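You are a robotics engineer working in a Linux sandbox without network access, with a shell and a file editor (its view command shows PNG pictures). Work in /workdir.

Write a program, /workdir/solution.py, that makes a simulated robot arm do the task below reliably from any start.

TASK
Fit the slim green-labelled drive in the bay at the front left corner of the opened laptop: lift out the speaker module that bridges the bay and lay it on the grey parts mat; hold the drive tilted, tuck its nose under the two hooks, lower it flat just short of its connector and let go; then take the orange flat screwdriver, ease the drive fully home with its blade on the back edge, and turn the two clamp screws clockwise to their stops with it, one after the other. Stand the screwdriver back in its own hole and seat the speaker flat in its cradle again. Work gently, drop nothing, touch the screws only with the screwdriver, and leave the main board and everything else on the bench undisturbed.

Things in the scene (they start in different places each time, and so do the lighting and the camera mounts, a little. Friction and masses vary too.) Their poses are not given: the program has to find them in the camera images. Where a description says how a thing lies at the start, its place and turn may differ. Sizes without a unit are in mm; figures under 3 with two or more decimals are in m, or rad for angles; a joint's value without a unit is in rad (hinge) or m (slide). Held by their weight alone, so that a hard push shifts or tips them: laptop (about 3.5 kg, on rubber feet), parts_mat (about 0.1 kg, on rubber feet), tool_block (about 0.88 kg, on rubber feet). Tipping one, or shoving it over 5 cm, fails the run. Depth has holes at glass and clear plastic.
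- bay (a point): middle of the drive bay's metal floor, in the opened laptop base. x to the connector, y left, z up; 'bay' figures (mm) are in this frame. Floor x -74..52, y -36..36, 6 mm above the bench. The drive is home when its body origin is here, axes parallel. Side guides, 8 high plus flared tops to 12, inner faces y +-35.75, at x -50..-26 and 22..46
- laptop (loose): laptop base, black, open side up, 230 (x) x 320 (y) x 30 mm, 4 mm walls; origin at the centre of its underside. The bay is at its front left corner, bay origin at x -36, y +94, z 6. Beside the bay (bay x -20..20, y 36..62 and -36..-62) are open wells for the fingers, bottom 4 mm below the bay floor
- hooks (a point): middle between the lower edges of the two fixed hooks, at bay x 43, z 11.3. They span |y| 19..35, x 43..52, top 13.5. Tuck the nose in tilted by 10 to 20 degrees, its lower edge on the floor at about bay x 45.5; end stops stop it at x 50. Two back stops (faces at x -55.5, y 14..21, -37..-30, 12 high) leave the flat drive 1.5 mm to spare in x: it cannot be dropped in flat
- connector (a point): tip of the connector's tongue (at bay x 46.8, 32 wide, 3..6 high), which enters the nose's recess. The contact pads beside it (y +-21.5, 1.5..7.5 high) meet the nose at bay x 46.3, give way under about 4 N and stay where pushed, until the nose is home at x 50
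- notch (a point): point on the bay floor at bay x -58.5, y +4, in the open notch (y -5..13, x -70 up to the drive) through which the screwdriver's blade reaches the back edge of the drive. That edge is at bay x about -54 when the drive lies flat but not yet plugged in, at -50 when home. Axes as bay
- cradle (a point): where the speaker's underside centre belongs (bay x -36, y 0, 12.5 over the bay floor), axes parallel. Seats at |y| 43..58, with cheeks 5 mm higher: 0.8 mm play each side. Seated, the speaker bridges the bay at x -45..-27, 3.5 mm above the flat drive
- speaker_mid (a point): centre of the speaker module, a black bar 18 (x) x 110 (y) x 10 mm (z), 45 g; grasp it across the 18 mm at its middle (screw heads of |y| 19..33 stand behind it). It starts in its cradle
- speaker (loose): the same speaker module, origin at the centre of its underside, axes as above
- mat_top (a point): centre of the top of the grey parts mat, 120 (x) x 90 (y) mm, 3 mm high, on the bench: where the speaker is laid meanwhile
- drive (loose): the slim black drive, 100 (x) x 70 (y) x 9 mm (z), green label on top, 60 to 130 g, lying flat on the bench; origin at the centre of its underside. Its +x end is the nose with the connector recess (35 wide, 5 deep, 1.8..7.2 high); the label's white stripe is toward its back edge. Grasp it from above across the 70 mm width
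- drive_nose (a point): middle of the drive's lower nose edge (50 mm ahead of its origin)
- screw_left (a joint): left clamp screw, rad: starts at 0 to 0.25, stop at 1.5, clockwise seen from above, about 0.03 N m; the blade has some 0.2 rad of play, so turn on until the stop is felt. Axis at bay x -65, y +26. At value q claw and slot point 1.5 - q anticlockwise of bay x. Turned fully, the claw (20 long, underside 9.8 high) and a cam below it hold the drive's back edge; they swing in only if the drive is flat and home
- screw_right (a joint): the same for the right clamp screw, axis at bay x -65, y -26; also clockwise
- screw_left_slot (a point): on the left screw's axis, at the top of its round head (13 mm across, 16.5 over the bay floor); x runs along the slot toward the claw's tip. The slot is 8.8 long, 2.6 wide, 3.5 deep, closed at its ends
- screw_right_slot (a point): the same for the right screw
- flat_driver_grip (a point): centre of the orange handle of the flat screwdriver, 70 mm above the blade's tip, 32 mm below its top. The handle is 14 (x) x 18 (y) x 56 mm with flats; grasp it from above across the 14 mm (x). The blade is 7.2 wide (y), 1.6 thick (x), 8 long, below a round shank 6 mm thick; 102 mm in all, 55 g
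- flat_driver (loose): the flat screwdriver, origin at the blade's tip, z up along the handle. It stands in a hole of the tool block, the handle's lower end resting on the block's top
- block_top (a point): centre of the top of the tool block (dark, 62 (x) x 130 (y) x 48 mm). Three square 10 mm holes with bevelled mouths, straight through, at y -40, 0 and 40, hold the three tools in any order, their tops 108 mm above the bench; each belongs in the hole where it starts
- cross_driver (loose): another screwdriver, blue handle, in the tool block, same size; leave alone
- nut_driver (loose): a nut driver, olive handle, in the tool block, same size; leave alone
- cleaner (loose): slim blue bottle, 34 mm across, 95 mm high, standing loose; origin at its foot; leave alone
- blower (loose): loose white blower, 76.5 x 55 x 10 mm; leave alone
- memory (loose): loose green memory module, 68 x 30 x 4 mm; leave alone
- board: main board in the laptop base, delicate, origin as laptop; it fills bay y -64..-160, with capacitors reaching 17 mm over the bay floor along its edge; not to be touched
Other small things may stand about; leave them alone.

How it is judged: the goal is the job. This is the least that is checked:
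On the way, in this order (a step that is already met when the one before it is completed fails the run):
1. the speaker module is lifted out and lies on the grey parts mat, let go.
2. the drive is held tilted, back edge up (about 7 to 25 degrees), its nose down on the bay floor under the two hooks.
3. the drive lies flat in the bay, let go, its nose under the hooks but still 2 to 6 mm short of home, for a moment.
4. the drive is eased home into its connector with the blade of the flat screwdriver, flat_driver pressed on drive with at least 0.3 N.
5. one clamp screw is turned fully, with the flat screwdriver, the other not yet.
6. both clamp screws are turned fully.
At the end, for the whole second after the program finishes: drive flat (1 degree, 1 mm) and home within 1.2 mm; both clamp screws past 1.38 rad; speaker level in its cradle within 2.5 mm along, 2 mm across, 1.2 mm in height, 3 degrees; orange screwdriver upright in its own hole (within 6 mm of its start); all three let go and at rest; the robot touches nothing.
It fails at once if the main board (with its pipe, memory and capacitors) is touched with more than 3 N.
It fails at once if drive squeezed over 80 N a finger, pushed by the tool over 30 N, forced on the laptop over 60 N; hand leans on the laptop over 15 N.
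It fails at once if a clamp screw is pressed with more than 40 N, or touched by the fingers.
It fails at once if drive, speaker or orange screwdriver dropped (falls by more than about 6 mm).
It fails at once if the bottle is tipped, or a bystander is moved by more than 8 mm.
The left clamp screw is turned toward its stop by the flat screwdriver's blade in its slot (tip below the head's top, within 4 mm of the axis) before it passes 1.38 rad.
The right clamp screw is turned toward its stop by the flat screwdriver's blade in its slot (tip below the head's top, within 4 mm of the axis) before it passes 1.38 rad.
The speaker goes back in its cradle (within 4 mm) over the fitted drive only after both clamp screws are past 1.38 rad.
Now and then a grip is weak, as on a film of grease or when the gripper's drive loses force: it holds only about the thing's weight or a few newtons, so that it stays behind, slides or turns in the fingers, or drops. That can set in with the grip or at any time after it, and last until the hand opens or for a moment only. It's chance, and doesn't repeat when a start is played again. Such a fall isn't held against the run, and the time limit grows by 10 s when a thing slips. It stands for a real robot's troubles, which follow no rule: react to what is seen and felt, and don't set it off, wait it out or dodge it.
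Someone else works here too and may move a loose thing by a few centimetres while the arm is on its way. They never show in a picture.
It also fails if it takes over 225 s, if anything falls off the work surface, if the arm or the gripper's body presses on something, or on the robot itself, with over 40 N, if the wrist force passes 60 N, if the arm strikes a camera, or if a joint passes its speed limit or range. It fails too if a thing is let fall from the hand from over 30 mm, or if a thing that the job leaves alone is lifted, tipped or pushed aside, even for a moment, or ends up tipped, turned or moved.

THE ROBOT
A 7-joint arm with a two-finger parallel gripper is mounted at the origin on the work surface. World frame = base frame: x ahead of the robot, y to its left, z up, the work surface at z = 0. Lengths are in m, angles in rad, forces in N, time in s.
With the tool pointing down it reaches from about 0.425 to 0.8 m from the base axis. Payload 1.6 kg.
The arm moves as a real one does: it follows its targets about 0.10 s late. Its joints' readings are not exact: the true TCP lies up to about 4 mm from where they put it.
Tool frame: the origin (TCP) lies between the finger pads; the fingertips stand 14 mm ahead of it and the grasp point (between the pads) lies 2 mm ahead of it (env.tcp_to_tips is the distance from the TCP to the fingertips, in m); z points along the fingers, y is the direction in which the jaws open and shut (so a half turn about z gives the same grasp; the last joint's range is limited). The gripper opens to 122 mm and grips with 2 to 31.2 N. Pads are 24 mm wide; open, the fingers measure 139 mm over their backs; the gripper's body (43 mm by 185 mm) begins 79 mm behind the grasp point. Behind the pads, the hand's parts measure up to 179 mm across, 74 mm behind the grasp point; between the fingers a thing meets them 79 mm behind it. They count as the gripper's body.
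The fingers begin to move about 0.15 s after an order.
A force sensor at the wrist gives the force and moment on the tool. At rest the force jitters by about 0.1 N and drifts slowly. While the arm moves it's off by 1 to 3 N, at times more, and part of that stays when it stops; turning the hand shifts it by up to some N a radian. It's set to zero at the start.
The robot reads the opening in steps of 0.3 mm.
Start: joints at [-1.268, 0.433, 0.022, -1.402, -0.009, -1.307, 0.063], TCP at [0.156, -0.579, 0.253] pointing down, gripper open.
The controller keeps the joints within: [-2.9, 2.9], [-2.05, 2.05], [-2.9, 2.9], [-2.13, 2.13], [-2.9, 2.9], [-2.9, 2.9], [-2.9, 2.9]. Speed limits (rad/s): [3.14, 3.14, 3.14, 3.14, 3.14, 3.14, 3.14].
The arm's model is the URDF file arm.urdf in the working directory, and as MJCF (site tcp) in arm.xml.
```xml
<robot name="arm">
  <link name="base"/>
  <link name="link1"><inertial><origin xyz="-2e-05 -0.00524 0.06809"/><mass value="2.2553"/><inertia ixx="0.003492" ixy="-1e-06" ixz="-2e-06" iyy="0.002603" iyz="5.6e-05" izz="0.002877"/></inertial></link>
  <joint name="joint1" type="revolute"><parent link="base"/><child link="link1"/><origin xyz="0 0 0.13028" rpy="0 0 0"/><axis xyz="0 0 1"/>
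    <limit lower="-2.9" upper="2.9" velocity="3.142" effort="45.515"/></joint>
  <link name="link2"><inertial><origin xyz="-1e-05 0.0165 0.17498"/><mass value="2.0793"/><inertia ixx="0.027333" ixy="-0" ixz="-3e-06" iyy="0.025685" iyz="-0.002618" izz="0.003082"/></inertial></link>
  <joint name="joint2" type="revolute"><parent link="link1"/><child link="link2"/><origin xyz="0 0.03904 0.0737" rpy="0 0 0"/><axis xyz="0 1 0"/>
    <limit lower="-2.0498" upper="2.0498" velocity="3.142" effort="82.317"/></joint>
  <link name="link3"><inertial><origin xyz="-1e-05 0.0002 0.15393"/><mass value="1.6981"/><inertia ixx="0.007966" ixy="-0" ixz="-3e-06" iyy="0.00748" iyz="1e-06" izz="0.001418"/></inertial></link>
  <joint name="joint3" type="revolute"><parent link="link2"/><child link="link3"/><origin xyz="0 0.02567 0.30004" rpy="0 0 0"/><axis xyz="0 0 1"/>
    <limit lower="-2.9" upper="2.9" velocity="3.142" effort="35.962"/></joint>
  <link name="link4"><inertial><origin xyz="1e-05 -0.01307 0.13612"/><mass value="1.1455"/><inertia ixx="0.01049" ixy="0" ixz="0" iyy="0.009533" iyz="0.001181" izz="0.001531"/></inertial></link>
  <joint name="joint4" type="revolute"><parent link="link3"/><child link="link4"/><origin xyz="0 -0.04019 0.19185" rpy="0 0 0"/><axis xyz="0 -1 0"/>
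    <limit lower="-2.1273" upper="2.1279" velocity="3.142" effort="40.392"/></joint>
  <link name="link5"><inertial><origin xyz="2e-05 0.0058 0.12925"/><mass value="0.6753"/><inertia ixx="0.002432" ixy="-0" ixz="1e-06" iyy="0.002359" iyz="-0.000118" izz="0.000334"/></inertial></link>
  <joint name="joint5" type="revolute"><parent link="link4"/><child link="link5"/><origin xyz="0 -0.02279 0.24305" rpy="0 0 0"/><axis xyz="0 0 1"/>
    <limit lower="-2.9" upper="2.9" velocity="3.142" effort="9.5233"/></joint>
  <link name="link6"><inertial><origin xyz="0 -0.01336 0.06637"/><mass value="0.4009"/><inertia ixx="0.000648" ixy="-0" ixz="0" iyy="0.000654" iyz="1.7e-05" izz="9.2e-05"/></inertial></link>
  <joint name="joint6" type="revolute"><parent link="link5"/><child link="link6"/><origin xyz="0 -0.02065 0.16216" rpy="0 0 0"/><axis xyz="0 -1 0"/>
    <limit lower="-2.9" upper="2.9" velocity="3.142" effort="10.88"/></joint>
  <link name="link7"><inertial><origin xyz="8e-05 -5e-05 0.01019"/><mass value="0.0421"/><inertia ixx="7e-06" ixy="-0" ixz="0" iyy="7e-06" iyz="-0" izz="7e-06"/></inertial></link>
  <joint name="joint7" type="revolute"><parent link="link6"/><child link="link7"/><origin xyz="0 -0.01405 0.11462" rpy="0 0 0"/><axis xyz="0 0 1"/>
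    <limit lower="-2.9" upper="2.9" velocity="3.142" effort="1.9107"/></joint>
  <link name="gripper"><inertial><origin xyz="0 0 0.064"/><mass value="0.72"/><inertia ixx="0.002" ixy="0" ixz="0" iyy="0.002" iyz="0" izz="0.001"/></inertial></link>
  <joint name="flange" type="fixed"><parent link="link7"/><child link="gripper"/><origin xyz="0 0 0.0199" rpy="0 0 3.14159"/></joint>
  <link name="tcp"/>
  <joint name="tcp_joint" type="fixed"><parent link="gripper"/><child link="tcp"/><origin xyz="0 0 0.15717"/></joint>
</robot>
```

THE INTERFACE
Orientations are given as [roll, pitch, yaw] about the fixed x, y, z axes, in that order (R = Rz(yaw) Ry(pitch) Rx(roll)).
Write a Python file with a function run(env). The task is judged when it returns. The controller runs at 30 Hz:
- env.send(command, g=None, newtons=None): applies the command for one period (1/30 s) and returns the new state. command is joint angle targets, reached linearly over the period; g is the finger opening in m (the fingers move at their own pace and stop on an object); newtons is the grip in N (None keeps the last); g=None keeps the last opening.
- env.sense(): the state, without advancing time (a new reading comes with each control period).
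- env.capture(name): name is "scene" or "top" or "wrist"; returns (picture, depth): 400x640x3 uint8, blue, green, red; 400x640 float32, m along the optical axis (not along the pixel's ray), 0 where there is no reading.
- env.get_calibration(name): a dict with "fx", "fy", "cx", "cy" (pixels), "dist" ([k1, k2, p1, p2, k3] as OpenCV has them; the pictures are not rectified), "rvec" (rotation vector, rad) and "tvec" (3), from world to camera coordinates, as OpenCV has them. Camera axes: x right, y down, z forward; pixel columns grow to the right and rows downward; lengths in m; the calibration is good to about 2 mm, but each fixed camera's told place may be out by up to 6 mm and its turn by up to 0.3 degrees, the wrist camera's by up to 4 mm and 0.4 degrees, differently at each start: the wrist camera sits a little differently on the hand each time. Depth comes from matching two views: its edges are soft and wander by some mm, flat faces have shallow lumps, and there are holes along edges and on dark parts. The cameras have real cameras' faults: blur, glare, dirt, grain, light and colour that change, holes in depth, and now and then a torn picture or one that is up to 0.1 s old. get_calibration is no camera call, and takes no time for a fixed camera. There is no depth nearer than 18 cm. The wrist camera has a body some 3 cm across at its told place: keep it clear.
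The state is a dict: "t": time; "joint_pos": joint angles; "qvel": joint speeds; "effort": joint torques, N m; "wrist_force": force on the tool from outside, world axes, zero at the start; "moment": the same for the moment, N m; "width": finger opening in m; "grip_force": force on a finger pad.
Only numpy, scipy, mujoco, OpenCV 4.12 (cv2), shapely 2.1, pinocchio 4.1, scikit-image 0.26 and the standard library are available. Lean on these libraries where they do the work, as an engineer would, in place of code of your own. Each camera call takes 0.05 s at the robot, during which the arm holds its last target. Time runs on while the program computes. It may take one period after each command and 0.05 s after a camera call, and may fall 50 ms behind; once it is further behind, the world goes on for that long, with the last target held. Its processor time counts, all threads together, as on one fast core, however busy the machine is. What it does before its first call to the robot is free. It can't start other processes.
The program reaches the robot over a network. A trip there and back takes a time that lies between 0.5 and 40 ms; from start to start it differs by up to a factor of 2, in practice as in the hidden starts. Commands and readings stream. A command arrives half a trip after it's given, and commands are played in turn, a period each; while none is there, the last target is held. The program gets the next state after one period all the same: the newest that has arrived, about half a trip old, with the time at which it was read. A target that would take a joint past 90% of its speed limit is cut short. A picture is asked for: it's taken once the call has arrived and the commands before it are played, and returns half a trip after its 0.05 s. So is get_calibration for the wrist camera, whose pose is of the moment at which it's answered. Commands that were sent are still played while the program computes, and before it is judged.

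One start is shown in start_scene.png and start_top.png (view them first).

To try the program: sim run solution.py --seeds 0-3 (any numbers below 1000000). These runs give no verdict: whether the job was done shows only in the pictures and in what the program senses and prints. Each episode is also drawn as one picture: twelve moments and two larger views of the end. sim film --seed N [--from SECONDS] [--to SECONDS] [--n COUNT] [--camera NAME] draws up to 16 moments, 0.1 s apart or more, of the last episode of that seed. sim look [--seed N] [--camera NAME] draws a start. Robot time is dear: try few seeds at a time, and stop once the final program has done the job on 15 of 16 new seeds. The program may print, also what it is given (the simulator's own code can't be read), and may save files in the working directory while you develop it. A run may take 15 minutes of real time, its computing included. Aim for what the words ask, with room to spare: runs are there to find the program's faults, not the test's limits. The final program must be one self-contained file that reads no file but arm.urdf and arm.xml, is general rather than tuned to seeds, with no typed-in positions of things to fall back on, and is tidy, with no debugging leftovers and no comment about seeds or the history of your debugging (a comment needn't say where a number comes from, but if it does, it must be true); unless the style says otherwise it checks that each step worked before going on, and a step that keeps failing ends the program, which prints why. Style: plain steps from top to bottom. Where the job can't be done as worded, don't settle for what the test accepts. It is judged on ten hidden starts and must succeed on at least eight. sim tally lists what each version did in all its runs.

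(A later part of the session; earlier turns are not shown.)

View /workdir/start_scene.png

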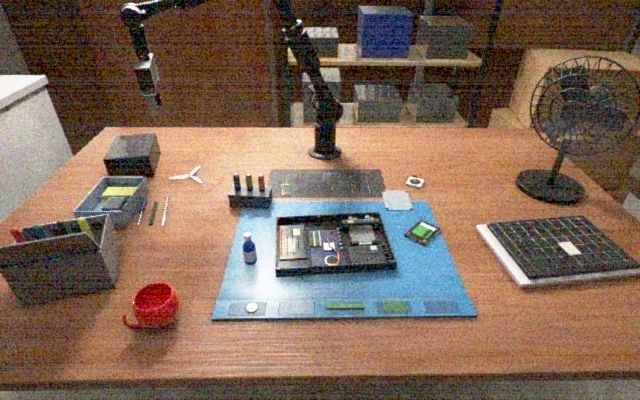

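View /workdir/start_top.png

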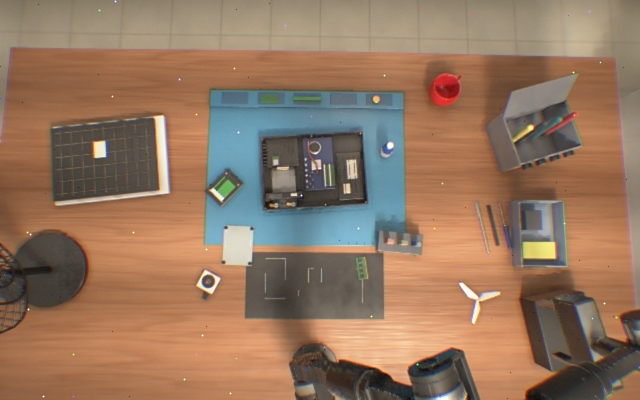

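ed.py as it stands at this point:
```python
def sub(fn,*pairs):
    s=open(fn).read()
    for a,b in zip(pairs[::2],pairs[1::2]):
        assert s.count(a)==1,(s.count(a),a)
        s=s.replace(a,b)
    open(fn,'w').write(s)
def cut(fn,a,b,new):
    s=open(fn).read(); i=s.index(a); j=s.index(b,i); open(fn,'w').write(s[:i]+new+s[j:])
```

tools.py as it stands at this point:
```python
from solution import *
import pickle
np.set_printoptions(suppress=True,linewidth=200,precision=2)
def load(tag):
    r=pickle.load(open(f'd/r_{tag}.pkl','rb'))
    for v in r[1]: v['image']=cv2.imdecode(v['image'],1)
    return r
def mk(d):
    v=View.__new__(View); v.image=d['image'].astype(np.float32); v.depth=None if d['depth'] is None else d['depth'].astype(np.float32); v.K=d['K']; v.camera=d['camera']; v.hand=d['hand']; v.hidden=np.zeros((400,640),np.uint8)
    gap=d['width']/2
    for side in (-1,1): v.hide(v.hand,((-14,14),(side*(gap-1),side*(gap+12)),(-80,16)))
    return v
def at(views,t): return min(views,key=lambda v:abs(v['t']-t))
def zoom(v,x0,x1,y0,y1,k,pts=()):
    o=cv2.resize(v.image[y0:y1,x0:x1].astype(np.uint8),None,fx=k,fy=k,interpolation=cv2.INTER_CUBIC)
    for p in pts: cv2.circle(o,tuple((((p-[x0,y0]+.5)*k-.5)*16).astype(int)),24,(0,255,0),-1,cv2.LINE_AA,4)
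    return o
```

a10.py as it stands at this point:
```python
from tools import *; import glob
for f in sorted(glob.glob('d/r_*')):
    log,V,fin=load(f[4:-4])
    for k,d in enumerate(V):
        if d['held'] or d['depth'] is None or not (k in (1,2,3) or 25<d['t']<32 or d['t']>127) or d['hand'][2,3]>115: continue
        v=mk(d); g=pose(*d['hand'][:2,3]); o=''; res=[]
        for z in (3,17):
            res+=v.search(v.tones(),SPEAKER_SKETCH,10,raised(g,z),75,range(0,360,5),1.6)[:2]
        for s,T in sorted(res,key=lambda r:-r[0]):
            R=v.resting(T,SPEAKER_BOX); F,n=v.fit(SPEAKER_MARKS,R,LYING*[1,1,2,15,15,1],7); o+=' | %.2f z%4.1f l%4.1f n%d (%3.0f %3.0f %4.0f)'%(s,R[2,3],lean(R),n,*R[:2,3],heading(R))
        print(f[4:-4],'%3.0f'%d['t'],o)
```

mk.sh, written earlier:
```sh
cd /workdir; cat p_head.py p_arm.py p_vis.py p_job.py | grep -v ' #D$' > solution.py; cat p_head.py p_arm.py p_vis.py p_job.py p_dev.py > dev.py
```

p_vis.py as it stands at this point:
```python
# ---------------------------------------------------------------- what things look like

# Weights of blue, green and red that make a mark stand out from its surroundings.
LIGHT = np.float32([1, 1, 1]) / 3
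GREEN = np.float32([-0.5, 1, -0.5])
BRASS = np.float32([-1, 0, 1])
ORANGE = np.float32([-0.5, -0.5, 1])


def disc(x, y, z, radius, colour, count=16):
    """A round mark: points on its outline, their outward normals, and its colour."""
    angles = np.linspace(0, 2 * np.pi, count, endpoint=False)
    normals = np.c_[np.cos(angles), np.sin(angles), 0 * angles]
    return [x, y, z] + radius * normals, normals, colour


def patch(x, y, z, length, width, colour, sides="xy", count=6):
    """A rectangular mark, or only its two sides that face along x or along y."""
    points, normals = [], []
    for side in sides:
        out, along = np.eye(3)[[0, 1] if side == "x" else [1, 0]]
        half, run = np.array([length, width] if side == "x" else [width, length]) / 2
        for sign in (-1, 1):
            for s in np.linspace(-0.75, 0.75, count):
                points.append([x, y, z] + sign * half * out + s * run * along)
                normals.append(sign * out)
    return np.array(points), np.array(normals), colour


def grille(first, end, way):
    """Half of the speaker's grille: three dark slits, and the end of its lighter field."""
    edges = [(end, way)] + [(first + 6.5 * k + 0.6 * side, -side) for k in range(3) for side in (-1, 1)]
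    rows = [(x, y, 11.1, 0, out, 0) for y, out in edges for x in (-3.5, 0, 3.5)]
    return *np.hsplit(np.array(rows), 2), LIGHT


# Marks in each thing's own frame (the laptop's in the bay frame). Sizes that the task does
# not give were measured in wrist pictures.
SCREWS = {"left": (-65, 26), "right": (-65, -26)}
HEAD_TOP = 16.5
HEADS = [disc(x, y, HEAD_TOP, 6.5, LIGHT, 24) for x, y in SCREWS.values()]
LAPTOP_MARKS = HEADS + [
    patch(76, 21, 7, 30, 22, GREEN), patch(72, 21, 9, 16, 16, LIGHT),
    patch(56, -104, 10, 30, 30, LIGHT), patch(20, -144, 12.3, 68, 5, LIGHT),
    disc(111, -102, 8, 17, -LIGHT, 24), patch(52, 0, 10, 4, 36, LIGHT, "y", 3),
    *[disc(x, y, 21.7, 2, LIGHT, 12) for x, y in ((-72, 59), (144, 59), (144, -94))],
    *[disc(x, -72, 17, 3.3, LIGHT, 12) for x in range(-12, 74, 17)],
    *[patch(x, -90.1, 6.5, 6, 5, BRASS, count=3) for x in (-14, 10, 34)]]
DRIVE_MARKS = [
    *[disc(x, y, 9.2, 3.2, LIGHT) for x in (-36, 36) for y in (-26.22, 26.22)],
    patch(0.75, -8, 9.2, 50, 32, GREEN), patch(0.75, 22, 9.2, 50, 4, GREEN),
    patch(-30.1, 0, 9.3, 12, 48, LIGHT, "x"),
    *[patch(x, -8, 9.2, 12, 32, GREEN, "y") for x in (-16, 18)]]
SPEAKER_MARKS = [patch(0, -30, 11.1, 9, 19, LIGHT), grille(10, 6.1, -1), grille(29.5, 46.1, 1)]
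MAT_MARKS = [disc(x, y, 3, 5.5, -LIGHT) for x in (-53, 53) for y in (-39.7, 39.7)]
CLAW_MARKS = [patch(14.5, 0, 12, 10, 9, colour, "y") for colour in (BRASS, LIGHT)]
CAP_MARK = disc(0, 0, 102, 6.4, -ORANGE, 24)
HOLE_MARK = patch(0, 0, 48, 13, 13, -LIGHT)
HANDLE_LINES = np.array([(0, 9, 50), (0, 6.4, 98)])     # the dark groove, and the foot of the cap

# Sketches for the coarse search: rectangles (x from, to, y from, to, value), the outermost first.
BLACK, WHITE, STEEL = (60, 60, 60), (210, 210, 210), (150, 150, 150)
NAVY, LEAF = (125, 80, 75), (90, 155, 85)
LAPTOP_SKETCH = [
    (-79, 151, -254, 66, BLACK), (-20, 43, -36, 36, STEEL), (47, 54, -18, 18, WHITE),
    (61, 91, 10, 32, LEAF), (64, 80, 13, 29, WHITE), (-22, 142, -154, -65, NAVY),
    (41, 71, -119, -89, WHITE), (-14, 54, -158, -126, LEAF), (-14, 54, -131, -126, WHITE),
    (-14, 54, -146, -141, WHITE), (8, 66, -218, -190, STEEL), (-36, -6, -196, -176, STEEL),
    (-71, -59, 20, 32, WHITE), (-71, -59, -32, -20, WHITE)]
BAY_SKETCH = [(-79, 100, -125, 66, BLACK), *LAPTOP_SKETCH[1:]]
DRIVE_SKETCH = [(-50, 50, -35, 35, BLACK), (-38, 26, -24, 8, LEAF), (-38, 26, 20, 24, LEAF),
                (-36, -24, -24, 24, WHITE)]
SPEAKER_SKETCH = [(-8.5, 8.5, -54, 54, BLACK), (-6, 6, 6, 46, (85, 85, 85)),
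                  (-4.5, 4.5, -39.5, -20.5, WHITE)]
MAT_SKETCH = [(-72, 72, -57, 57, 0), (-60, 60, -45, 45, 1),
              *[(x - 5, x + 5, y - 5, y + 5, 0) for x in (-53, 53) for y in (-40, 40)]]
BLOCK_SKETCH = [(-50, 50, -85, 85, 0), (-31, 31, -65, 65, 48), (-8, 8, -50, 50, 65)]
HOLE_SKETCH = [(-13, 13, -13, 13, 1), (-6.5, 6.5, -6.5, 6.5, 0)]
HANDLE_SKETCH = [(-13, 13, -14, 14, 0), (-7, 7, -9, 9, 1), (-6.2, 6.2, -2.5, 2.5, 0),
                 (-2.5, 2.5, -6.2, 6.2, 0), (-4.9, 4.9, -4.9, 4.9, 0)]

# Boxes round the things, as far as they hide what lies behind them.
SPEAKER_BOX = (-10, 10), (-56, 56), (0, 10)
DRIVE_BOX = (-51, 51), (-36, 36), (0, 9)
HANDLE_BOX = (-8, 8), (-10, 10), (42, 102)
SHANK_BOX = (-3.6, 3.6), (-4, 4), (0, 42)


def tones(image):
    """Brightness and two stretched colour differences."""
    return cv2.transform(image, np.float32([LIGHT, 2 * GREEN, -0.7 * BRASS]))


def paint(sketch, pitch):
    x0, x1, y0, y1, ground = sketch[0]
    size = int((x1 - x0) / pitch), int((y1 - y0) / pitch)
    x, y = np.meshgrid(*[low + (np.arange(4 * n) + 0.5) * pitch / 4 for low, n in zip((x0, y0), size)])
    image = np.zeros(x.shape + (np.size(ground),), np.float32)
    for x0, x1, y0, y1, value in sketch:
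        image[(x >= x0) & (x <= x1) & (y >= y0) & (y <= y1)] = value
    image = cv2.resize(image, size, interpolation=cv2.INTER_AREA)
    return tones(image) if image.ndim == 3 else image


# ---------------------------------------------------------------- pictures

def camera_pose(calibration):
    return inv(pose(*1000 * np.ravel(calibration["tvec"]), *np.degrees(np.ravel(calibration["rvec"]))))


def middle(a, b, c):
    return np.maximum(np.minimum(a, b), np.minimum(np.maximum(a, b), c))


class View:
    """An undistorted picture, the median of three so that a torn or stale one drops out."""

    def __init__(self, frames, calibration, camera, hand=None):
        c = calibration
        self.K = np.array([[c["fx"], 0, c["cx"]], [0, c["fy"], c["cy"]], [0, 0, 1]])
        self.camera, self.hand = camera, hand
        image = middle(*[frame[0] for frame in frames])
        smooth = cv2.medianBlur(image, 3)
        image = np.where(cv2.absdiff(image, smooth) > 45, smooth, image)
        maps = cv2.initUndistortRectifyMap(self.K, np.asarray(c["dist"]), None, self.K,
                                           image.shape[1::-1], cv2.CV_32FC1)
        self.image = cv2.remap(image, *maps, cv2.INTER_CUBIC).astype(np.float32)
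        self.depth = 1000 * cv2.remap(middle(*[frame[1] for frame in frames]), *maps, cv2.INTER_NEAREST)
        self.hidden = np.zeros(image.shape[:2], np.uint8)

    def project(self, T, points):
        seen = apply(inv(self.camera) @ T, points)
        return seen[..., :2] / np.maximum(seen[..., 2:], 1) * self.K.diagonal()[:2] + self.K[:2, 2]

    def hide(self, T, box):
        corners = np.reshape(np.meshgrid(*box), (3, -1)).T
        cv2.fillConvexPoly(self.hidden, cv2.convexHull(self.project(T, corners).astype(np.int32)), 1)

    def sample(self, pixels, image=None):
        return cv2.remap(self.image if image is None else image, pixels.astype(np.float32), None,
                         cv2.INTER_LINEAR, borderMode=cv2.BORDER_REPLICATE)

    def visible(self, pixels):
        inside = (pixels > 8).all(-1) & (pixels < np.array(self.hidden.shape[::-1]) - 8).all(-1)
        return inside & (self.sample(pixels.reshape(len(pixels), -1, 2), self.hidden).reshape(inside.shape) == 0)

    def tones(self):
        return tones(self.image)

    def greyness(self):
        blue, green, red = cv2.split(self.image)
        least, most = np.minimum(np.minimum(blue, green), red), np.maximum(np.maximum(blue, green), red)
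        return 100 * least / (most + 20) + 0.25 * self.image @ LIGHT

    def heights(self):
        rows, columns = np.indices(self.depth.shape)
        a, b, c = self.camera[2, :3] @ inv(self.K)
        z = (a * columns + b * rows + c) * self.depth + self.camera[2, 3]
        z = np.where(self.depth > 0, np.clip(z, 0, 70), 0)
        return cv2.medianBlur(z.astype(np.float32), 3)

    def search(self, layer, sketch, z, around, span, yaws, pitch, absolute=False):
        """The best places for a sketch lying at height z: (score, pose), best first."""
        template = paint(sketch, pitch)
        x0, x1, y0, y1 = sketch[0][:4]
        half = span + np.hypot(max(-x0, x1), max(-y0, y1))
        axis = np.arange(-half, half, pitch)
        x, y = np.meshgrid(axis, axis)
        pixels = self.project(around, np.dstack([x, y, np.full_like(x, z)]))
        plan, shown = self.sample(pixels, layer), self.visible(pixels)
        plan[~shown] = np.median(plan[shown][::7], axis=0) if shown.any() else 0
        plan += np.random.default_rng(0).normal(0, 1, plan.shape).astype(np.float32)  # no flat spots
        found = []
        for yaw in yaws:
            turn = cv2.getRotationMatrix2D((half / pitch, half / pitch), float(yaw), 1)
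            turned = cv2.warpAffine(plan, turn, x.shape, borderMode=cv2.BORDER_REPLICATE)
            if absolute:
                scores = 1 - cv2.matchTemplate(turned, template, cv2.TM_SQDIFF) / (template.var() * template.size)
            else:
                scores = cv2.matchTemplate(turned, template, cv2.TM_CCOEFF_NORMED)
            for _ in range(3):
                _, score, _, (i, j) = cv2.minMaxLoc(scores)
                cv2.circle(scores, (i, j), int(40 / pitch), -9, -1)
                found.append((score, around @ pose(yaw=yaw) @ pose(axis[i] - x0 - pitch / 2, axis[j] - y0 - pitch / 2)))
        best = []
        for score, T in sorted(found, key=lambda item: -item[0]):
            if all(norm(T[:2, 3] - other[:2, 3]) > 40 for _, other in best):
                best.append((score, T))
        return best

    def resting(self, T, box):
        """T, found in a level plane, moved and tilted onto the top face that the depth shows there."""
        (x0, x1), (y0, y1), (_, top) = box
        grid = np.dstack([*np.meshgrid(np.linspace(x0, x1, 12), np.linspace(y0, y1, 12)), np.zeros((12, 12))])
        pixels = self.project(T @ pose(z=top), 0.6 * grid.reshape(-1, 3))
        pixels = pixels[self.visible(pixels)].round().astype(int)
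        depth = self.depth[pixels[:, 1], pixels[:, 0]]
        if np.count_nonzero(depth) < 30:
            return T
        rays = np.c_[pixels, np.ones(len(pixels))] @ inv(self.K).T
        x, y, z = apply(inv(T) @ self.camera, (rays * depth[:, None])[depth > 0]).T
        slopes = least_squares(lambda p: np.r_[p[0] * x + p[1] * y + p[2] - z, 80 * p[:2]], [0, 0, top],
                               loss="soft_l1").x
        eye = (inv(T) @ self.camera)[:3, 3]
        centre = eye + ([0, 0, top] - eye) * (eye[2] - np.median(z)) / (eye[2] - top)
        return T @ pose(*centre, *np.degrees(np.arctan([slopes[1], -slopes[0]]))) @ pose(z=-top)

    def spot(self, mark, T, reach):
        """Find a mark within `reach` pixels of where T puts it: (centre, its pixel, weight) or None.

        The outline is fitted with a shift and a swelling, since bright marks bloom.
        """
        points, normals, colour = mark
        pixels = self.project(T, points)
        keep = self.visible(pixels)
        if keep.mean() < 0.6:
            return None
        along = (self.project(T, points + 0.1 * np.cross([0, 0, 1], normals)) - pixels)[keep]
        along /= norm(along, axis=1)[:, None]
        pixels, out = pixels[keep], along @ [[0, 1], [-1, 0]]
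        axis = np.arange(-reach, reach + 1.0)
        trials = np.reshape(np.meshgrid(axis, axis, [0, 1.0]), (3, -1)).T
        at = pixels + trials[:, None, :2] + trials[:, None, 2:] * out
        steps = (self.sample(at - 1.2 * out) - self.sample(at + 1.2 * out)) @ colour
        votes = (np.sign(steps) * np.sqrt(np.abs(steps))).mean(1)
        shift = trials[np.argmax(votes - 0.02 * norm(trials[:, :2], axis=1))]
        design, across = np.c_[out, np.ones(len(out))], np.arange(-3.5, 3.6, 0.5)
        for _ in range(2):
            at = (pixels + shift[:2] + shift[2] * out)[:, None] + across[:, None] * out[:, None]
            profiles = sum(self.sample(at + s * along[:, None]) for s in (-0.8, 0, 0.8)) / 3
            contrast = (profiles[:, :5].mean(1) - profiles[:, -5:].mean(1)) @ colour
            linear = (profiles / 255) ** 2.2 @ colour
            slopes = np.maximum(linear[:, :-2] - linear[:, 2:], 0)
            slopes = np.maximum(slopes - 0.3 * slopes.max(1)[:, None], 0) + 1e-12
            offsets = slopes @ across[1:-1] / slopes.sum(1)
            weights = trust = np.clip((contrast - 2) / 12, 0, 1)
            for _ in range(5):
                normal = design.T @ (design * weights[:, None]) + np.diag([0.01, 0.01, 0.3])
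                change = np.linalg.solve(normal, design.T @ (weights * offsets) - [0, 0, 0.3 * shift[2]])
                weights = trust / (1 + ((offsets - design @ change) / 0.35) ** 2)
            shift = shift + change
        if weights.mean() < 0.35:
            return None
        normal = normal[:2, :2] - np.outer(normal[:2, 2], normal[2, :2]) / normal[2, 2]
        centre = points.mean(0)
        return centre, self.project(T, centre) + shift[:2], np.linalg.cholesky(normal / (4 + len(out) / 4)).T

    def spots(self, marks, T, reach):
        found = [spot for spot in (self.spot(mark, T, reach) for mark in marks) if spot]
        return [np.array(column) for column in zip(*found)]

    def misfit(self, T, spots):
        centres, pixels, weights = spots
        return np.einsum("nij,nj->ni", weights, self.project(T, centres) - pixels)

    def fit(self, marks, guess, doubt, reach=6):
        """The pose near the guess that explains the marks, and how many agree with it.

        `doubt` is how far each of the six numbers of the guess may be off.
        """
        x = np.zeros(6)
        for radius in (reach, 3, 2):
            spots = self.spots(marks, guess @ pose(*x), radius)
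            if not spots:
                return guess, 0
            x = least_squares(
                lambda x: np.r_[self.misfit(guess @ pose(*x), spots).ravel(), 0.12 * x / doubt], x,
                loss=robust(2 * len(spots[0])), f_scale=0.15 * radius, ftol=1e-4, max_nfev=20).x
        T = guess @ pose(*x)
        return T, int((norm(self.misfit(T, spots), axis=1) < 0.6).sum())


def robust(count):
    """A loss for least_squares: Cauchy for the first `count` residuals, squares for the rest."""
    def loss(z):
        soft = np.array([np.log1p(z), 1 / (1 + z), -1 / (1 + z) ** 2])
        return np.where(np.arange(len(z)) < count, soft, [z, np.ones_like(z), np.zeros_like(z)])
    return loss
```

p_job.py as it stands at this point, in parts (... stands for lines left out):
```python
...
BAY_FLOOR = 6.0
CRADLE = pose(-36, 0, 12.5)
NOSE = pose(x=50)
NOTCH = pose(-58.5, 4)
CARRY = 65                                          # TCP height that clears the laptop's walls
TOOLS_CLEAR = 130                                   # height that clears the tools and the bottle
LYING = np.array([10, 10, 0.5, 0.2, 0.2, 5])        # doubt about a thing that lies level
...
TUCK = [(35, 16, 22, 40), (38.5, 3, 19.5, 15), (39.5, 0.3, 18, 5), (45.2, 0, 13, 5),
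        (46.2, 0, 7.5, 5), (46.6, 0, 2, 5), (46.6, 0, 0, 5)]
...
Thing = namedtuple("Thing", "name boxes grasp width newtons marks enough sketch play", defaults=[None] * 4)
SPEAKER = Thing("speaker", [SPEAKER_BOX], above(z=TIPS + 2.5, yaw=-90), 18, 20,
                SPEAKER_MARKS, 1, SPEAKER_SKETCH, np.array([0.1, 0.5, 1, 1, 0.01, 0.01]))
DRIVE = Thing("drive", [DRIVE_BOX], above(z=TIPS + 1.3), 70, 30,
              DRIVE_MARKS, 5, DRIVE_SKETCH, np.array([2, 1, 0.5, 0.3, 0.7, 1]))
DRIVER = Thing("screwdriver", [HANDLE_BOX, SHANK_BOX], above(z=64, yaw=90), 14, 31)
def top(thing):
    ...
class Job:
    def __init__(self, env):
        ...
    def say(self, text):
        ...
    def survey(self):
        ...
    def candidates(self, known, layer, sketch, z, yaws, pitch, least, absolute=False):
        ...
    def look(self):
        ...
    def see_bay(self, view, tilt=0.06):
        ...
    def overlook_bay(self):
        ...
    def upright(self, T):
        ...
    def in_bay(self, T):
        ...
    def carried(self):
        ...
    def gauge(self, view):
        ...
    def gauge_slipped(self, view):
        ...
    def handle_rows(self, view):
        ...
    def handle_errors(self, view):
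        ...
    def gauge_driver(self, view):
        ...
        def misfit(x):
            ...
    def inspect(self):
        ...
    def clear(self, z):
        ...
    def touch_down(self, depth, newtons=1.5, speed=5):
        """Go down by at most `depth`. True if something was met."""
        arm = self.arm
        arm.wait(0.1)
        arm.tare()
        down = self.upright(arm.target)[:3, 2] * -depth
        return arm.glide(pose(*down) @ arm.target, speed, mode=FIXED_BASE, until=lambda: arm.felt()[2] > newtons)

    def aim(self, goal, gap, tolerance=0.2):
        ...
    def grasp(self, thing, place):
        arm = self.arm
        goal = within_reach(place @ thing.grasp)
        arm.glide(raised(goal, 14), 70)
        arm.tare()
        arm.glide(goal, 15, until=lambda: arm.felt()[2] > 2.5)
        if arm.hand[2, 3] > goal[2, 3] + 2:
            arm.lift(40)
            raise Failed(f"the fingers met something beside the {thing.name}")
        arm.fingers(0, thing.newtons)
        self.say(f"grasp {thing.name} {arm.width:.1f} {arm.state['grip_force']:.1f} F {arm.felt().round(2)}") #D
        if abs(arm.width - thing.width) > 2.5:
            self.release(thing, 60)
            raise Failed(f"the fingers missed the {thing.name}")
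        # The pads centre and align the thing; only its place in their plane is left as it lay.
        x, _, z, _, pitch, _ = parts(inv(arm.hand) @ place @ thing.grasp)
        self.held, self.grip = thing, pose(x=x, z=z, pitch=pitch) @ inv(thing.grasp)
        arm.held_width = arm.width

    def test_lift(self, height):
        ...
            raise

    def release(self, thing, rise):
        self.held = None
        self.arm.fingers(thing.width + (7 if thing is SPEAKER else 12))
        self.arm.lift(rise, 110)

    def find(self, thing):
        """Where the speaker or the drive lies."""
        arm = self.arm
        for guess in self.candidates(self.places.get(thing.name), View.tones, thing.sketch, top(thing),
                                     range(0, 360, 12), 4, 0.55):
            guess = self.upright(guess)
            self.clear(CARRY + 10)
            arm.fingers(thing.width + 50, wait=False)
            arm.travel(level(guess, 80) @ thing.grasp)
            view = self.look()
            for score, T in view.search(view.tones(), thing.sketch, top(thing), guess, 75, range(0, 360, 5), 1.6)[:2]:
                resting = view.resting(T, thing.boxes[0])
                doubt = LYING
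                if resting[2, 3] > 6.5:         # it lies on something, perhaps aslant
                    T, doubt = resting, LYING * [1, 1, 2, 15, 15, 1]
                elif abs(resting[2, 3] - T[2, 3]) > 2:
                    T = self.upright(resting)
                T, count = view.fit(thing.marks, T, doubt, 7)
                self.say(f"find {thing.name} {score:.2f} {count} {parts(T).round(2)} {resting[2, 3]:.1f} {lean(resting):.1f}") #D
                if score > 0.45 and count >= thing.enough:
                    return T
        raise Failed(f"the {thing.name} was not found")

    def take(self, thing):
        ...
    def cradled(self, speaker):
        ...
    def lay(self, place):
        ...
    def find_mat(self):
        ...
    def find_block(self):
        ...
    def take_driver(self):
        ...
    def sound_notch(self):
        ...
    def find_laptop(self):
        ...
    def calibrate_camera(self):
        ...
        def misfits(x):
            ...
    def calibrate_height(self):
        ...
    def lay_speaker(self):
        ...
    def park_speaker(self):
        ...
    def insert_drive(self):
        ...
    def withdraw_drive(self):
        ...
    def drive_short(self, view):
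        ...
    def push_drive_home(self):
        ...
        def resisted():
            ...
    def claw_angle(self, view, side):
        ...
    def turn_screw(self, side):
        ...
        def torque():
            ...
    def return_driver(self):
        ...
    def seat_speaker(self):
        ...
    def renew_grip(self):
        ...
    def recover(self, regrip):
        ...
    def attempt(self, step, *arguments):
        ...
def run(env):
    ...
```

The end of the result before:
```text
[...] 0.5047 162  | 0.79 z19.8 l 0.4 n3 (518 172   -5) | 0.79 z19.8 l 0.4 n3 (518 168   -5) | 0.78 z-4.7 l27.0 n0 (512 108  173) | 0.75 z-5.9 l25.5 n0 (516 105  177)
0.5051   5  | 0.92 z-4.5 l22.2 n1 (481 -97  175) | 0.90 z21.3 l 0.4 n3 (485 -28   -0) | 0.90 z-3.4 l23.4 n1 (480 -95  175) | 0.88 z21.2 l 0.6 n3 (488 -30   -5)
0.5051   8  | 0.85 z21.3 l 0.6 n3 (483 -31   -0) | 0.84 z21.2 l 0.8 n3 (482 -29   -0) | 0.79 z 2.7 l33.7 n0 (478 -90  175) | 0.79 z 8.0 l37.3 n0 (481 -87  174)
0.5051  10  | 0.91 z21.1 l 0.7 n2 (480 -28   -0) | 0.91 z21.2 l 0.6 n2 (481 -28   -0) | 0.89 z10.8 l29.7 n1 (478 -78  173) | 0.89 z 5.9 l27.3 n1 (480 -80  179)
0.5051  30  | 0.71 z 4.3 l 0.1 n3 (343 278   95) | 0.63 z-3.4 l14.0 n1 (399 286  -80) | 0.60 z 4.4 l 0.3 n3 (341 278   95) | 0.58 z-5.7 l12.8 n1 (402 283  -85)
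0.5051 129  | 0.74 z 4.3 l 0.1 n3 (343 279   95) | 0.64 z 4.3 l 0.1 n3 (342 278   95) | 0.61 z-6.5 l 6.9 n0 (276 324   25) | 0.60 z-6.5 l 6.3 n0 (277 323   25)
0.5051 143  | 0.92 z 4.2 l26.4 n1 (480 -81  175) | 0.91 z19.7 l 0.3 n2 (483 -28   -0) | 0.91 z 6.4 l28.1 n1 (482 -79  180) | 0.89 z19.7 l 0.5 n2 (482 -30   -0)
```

```bash
cd /workdir; python3 - <<'E'
from ed import *
cut('p_vis.py',"    def resting","    def spot(",'''    def surface(self, T, x, y, z):
        """Points, in the frame T, that the depth shows toward the grid x by y at height z."""
        pixels = self.project(T, np.reshape(np.meshgrid(x, y, [z]), (3, -1)).T)
        pixels = pixels[self.visible(pixels)].round().astype(int)
        depth = self.depth[pixels[:, 1], pixels[:, 0]]
        rays = np.c_[pixels, np.ones(len(pixels))] @ inv(self.K).T
        return apply(inv(T) @ self.camera, (rays * depth[:, None])[depth > 0])

    def resting(self, T, box):
        """T, found in a level plane, moved and tilted onto the top face that the depth shows there.

        None if no such face stands out from what lies beside it.
        """
        (x0, x1), (y0, y1), (_, top) = box
        share = np.linspace(-0.7, 0.7, 12)
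        face = self.surface(T, share * x1, share * y1, top)
        beside = self.surface(T, [x0 - 10, x0 - 6, x1 + 6, x1 + 10], share * y1, top)
        if len(face) < 20 or len(beside) < 8:
            return None
        a, b, c = least_squares(lambda p: np.r_[face @ [p[0], p[1], -1] + p[2], 80 * p[:2]], [0, 0, top],
                                loss=robust(len(face)), f_scale=3).x
        if np.percentile(np.abs(face @ [a, b, -1] + c), 75) > 2 or np.median(beside @ [a, b, -1] + c) < 3:
            return None
        eye = (inv(T) @ self.camera)[:3, 3]
        centre = eye + ([0, 0, top] - eye) * (eye[2] - np.median(face[:, 2])) / (eye[2] - top)
        return T @ pose(*centre, *np.degrees(np.arctan([b, -a]))) @ pose(z=-top)

''')
cut('p_job.py',"    def find(self","    def take(",'''    def recognise(self, view, thing, guess):
        """The pose of the speaker or the drive, if the view shows it near the guess."""
        found = []
        for z in (guess[2, 3], 18):         # as it lay, or on top of something in the laptop
            for score, T in view.search(view.tones(), thing.sketch, top(thing), self.upright(level(guess, z)),
                                        80, range(0, 360, 5), 1.6)[:4]:
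                resting = view.resting(T, thing.boxes[0]) if score > 0.5 else None
                if resting is None or resting[2, 3] < -4 or lean(resting) > 25:
                    continue
                doubt = LYING
                if resting[2, 3] > 6.5:     # perhaps aslant
                    T, doubt = resting, LYING * [1, 1, 2, 15, 15, 1]
                elif abs(resting[2, 3] - T[2, 3]) > 2:
                    T = self.upright(resting)
                T, count = view.fit(thing.marks, T, doubt, 7)
                self.say(f"find {thing.name} {score:.2f} {count} {parts(T).round(2)} {resting[2, 3]:.1f} {lean(resting):.1f}") #D
                if count >= thing.enough:
                    found.append((count + score, T))
            if found:
                return max(found, key=itemgetter(0))[1]

    def find(self, thing):
        """Where the speaker or the drive lies."""
        for guess in self.candidates(self.places.get(thing.name), View.tones, thing.sketch, top(thing),
                                     range(0, 360, 12), 4, 0.55):
            self.clear(CARRY + 10)
            self.arm.fingers(thing.width + 50, wait=False)
            self.arm.travel(level(guess, 80) @ thing.grasp)
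            place = self.recognise(self.look(), thing, guess)
            if place is not None:
                return place
        raise Failed(f"the {thing.name} was not found")

''')
sub('p_job.py',"        arm.glide(raised(goal, 14), 70)\n        arm.tare()\n        arm.glide(goal, 15, until=lambda: arm.felt()[2] > 2.5)",
"        arm.tare()\n        if not arm.glide(raised(goal, 14), 60, until=lambda: arm.felt()[2] > 5):\n            arm.tare()\n            arm.glide(goal, 15, until=lambda: arm.felt()[2] > 2.5)")
E
sh mk.sh; cat > a10.py <<'E'
from tools import *; import glob,time
for f in sorted(glob.glob('d/r_*')):
    log,V,fin=load(f[4:-4]); j=Job.__new__(Job); j.bay=fin['bay']; o=''
    for k,d in enumerate(V):
        if d['held'] or d['depth'] is None or not (k in (1,2,3) or 25<d['t']<64 or d['t']>127) or d['hand'][2,3]>115: continue
        v=mk(d); g=pose(*d['hand'][:2,3]); t0=time.process_time(); o+='\n  %3.0f'%d['t']
        for th in (SPEAKER,DRIVE):
            T=j.recognise(v,th,g); o+='  '+th.name+' '+('-'*20 if T is None else str(parts(T).round(0)))
        o+=' %.1fs'%(time.process_time()-t0)
    print(f,o)
E
python3 a10.py
```

```text
d/r_0.4824.pkl 
    6  speaker [496.  -9.  20.   1.   0.   1.]  drive -------------------- 0.8s
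    8  speaker [495. -11.  19.   0.  -0.   1.]  drive -------------------- 0.8s
   10  speaker [494. -10.  19.  -0.  -0.   1.]  drive -------------------- 0.8s
   30  speaker [484. 393.   3.   0.  -1. 100.]  drive -------------------- 0.8s
   33  speaker --------------------  drive [685. 229.   0.   0.   0. -83.] 0.8s
   55  speaker [498. -53.   5.  -1.  -1. 180.]  drive [527. -10.   6.   0.  -0.   1.] 0.8s
  129  speaker [484. 393.   4.   0.  -0. 100.]  drive -------------------- 0.8s
  144  speaker [495. -11.  19.  -0.   0.   1.]  drive [531. -10.   7.   1.   1.   1.] 0.5s
d/r_0.4916.pkl 
    5  speaker [516.  58.  17.   2.  -0.  -4.]  drive -------------------- 0.8s
    7  speaker [516.  52.  16.   1.  -0.  -5.]  drive -------------------- 0.8s
    9  speaker [511.  52.  16.  -0.  -0.  -3.]  drive -------------------- 0.8s
   37  speaker [369. 319.   4.   0.  -0.  97.]  drive -------------------- 0.8s
   41  speaker --------------------  drive [ 532.  365.    0.    0.    0. -145.] 0.8s
   52  speaker --------------------  drive -------------------- 1.0s
   60  speaker --------------------  drive [535. 188.   0.   0.   0. -76.] 0.8s
  154  speaker [369. 319.   4.   0.  -0.  97.]  drive -------------------- 0.8s
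  164  speaker [369. 319.   3.   0.  -0.  98.]  drive -------------------- 0.8s
  179  speaker --------------------  drive -------------------- 1.1s
d/r_0.4974.pkl 
    6  speaker [477.   2.  17.   1.  -1.  -7.]  drive -------------------- 0.8s
    8  speaker [471.   2.  17.  -1.  -1.  -7.]  drive -------------------- 0.8s
   10  speaker [472.   8.  17.   0.  -0.  -7.]  drive -------------------- 0.8s
   30  speaker [554. 364.   3.   0.  -1.  96.]  drive -------------------- 0.8s
   32  speaker --------------------  drive [373. 224.   1.   0.  -0.  30.] 0.8s
   54  speaker --------------------  drive [507.   1.   7.  -0.  -0.  -7.] 0.8s
  131  speaker [554. 364.   4.   0.  -1.  96.]  drive -------------------- 0.8s
  146  speaker [474.   4.  20.  -0.  -0.  -5.]  drive [510.   0.   8.  -0.   1.  -7.] 0.8s
d/r_0.5028.pkl 
    6  speaker [490. 145.  19.   1.  -1.  -7.]  drive -------------------- 0.8s
    8  speaker --------------------  drive -------------------- 1.0s
   10  speaker --------------------  drive -------------------- 1.0s
   30  speaker [332. 359.   3.   0.  -0.  83.]  drive -------------------- 0.8s
   32  speaker --------------------  drive [610. 284.   0.   0.  -0.  24.] 0.8s
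   42  speaker --------------------  drive [609. 285.   0.   0.  -0.  25.] 0.8s
   63  speaker --------------------  drive [520. 144.   7.   0.  -0.  -7.] 0.8s
  137  speaker [332. 359.   3.   0.  -0.  83.]  drive -------------------- 0.8s
  151  speaker --------------------  drive [524. 144.   6.   0.  -0.  -7.] 0.8s
d/r_0.5033.pkl 
    5  speaker [567.  46.  18.   2.  -1.  -6.]  drive -------------------- 0.8s
    8  speaker [562.  47.  16.   1.  -1.  -6.]  drive -------------------- 0.8s
   10  speaker [562.  52.  18.  -0.  -1.   0.]  drive -------------------- 0.8s
   30  speaker [365. 243.   4.   0.  -1.  93.]  drive -------------------- 0.8s
   34  speaker --------------------  drive [624. 228.   0.  -0.  -1. 166.] 0.8s
   57  speaker --------------------  drive [598.  46.   7.   0.  -0.  -6.] 1.1s
  130  speaker [365. 242.   4.   0.  -1.  94.]  drive -------------------- 0.8s
  146  speaker --------------------  drive [602.  46.   6.   2.   1.  -6.] 0.9s
d/r_0.5047.pkl 
    5  speaker [520. 173.  15.   0.  -1.  -6.]  drive -------------------- 0.8s
    7  speaker [519. 171.  15.   1.  -0.  -6.]  drive -------------------- 0.8s
    9  speaker [517. 172.  14.   1.  -1.  -6.]  drive -------------------- 0.8s
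   29  speaker [582. 325.   3.   0.  -1.  87.]  drive -------------------- 0.9s
   31  speaker --------------------  drive [342. 396.   1.   0.  -0.  56.] 0.9s
   45  speaker --------------------  drive [543. 170.  15.   0.  10.  -6.] 0.9s
  144  speaker [582. 325.   3.   0.  -1.  87.]  drive -------------------- 0.8s
  156  speaker [518. 173.  18.   1.  -0.  -6.]  drive [554. 169.   7.   1.   1.  -6.] 0.6s
  162  speaker [518. 172.  20.   0.  -1.  -6.]  drive [555. 169.   8.   0.   1.  -6.] 0.6s
d/r_0.5051.pkl 
    5  speaker [486. -27.  22.   1.   0.  -3.]  drive -------------------- 0.9s
    8  speaker [484. -29.  21.  -0.  -1.  -2.]  drive -------------------- 0.8s
   10  speaker [481. -27.  21.  -0.  -1.  -1.]  drive -------------------- 0.8s
   30  speaker [343. 277.   3.   0.  -1.  97.]  drive -------------------- 0.8s
   33  speaker --------------------  drive [479. 336.   1.   0.  -0.  74.] 0.8s
   55  speaker --------------------  drive [516. -28.   7.   0.   0.  -2.] 1.1s
  129  speaker [343. 278.   4.   0.  -1.  97.]  drive -------------------- 0.8s
  143  speaker [483. -28.  20.  -1.  -1.  -1.]  drive [520. -28.   7.   1.   1.  -2.] 0.6s
```

```bash
cd /workdir; python3 - <<'E'
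from ed import *
sub('p_vis.py',"        if len(face) < 20 or len(beside) < 8:\n            return None","        if len(face) < 20 or len(beside) < 8:\n            return T",
"        None if no such face stands out from what lies beside it.","        None if no such face stands out from what lies beside it; T itself if the depth has a hole.")
E
sh mk.sh; cat > g.sh <<'E'
grep -E "^seed.*(ran|stop)|peaks|TAG|FAULT|Done|Stopped|_[a-z]+: |Trace|File|Error|slid|blade|stop |seated|notch|s  mat|fingertips|flat F|cradle" o.txt | cut -c1-170
E
sim run dev.py --seeds 7-10,12,13 > o.txt; sh g.sh
```

```text
seed 7: ran (153.93 s, 2.91 s of it while the program computed)
  peaks (forces smoothed over 0.04 s; joint_speed as a share of its limit): {'wrist_N': 7.83, 'joint_speed': 0.72}
    TAG 0.4994
      13.9 s  fingertips 0.06 F [-0.2  0.3  3.9  0.   0.  -0. ]
      22.6 s  mat [614.7 340.6  -1.1   0.2  -0.1   1.1] 0.91 3
      39.2 s  insert_drive: the drive has moved in the fingers
      59.7 s  flat F [-5.62 -0.32  6.39 -0.25  1.06 -0.02]
      86.2 s  notch -1.03 [-0.58 -0.54]
      99.3 s  blade [-0.09  0.08 -2.98  0.04 -0.06  0.02] F [-0.26 -0.1  -0.57 -0.01 -0.   -0.  ]
     104.2 s  stop True -34.0 F [ 1.73  1.39  0.13 -0.05 -0.07  0.02]
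     112.6 s  blade [-0.09  0.12 -2.97 -0.03  0.05 -0.03] F [ 0.35  0.29 -0.09  0.01 -0.01 -0.01]
     117.1 s  stop True -32.7 F [ 2.2   1.55 -0.15  0.02 -0.02  0.  ]
     150.5 s  seated [-0.    0.02  0.69 -0.02  0.19 -0.09] F [-0.35  0.39  3.3  -0.12  0.08 -0.03]
     152.4 s  speaker in cradle [ 0.16  0.56 -0.17 -0.24  0.    0.  ] 3
     152.4 s  Done.
seed 8: ran (145.81 s, 2.21 s of it while the program computed)
  peaks (forces smoothed over 0.04 s; joint_speed as a share of its limit): {'wrist_N': 7.67, 'joint_speed': 0.74}; upsets: ['parts_mat was moved 16 mm at 21.6 s']
    TAG 0.4967
      14.2 s  fingertips 0.55 F [-0.7  0.5  4.4 -0.   0.2  0. ]
      23.1 s  mat [325.7 363.7  -0.3   0.   -0.2  -2.4] 0.89 3
      54.3 s  flat F [-4.32 -0.71  5.52 -0.2   0.91 -0.  ]
      80.5 s  notch -0.71 [0.56 0.92]
      91.9 s  blade [-0.02  0.1  -2.97 -0.01  0.04 -0.01] F [ 0.07  0.32  0.17 -0.    0.   -0.  ]
      96.5 s  stop True -34.2 F [-2.68 -4.47  0.2   0.03  0.02 -0.  ]
     104.6 s  blade [-0.    0.07 -2.96  0.01 -0.03 -0.01] F [-0.    0.53  0.01  0.    0.   -0.01]
     109.6 s  stop True -37.1 F [-2.59 -4.44  0.16  0.04  0.01  0.  ]
     142.4 s  seated [ 0.38 -0.01  0.02 -0.01 -0.06 -0.01] F [-0.84  0.57  4.89 -0.04  0.13  0.01]
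     144.3 s  speaker in cradle [ 0.44 -0.08  0.57 -0.01  0.    0.  ] 3
     144.3 s  Done.
seed 9: ran (80.98 s, 1.61 s of it while the program computed)
  peaks (forces smoothed over 0.04 s; joint_speed as a share of its limit): {'wrist_N': 38.47, 'joint_speed': 0.74}; upsets: ['parts_mat was moved 22 mm at 21.4 s']
    TAG 0.5098
      13.9 s  fingertips 0.11 F [-1.1 -0.3  3.6 -0.   0.2 -0. ]
      22.6 s  mat [315.8 379.8  -0.8   0.2  -0.1   6.1] 0.83 3
      53.4 s  flat F [-4.96 -0.79  5.89 -0.11  1.   -0.05]
      66.1 s  push_drive_home: the screwdriver's handle is not to be seen
      73.8 s  push_drive_home: the screwdriver's handle is not to be seen
      78.7 s  push_drive_home: the screwdriver's handle is not to be seen
      79.6 s  push_drive_home: the screwdriver's handle is not to be seen
      79.6 s  Stopped: push_drive_home keeps failing: the screwdriver's handle is not to be seen
seed 10: ran (152.98 s, 1.98 s of it while the program computed)
  peaks (forces smoothed over 0.04 s; joint_speed as a share of its limit): {'wrist_N': 7.85, 'joint_speed': 0.68}
    TAG 0.4781
      13.2 s  fingertips 2.93 F [-1.  -0.   4.2 -0.   0.2  0. ]
      22.4 s  park_speaker: the speaker has moved in the fingers
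      30.9 s  mat [606.3 335.4  -1.    0.1  -0.2   9.6] 0.96 4
      60.5 s  flat F [-1.69  0.12  1.34  0.06  0.69  0.01]
      85.9 s  notch -0.17 [0.04 0.64]
      98.0 s  blade [ 0.13 -0.14 -2.97 -0.13  0.06 -0.05] F [-0.12 -0.56  0.36  0.01 -0.01 -0.02]
     102.7 s  stop True -34.6 F [-3.08  0.59  0.73  0.2   0.14  0.03]
     111.6 s  blade [ 0.   -0.06 -2.97 -0.04 -0.1   0.03] F [ 0.08  0.57 -0.18 -0.01  0.    0.01]
     116.6 s  stop True -38.0 F [-2.51  0.42  0.42  0.02 -0.03  0.05]
     149.5 s  seated [ 0.64  0.03 -0.39  0.06 -0.06  0.03] F [-0.77 -0.02  5.3  -0.05  0.16  0.  ]
     151.5 s  speaker in cradle [ 0.57  0.16 -0.46  0.05  0.    0.  ] 3
     151.5 s  Done.
seed 12: ran (170.47 s, 2.82 s of it while the program computed)
  peaks (forces smoothed over 0.04 s; joint_speed as a share of its limit): {'wrist_N': 7.89, 'joint_speed': 0.75}
    TAG 0.4980
      14.2 s  fingertips -0.92 F [-0.3 -0.   3.3  0.   0.  -0. ]
      23.1 s  mat [566.2 372.4  -0.8   0.1   0.   -1.5] 0.92 3
      42.4 s  insert_drive: the drive has moved in the fingers
      64.9 s  flat F [-4.37  0.    5.44  0.21  1.   -0.03]
      91.7 s  notch -1.64 [-0.61 -0.63]
     103.2 s  blade [-0.06  0.16 -2.96  0.04 -0.06  0.  ] F [-0.   -0.09  0.14  0.    0.    0.  ]
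     107.9 s  stop True -35.0 F [-1.48 -0.63  0.18  0.06 -0.1   0.07]
     116.8 s  blade [-0.08  0.12 -2.98  0.03  0.03  0.  ] F [-0.33 -0.17  0.08  0.01 -0.01  0.01]
     121.5 s  stop True -35.7 F [-1.25 -0.82  0.08  0.01 -0.06  0.08]
     152.8 s  seat_speaker: the held thing has left the fingers
     167.0 s  seated [ 0.52  0.11  0.02  0.02  0.02 -0.02] F [-0.86 -0.08  4.62 -0.06  0.24  0.01]
     168.9 s  speaker in cradle [0.61 0.22 0.49 0.53 0.   0.  ] 2
     168.9 s  Done.
seed 13: ran (146.92 s, 2.31 s of it while the program computed)
  peaks (forces smoothed over 0.04 s; joint_speed as a share of its limit): {'wrist_N': 7.48, 'joint_speed': 0.68}; upsets: ['parts_mat was moved 32 mm at 3.0 s']
    TAG 0.5021
      14.7 s  fingertips -0.71 F [-1.  -0.6  4.6 -0.1  0.2 -0. ]
      23.9 s  mat [585.5 272.8  -1.1   0.3  -0.2  -2.6] 0.89 4
      52.7 s  flat F [-5.47 -1.24  6.02 -0.38  0.88 -0.07]
      78.9 s  notch -0.56 [-0.25 -0.05]
      90.2 s  blade [ 0.05 -0.04 -2.97 -0.01  0.05 -0.04] F [-0.32 -0.31 -0.27  0.01  0.    0.  ]
      95.0 s  stop True -37.0 F [-2.95  0.05 -0.47  0.01 -0.02 -0.04]
     104.6 s  blade [ 0.05  0.01 -2.96 -0.04  0.07  0.03] F [ 0.54 -0.1   0.15 -0.    0.    0.02]
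     109.2 s  stop True -34.5 F [-2.46 -0.27  0.23  0.01  0.01 -0.03]
     143.5 s  seated [ 0.2   0.03 -1.53  0.38 -0.    0.01] F [-0.81 -0.06  4.16 -0.12  0.16 -0.01]
     145.5 s  speaker in cradle [ 0.36 -0.46 -0.69 -0.32  0.    0.  ] 3
     145.5 s  Done.
```

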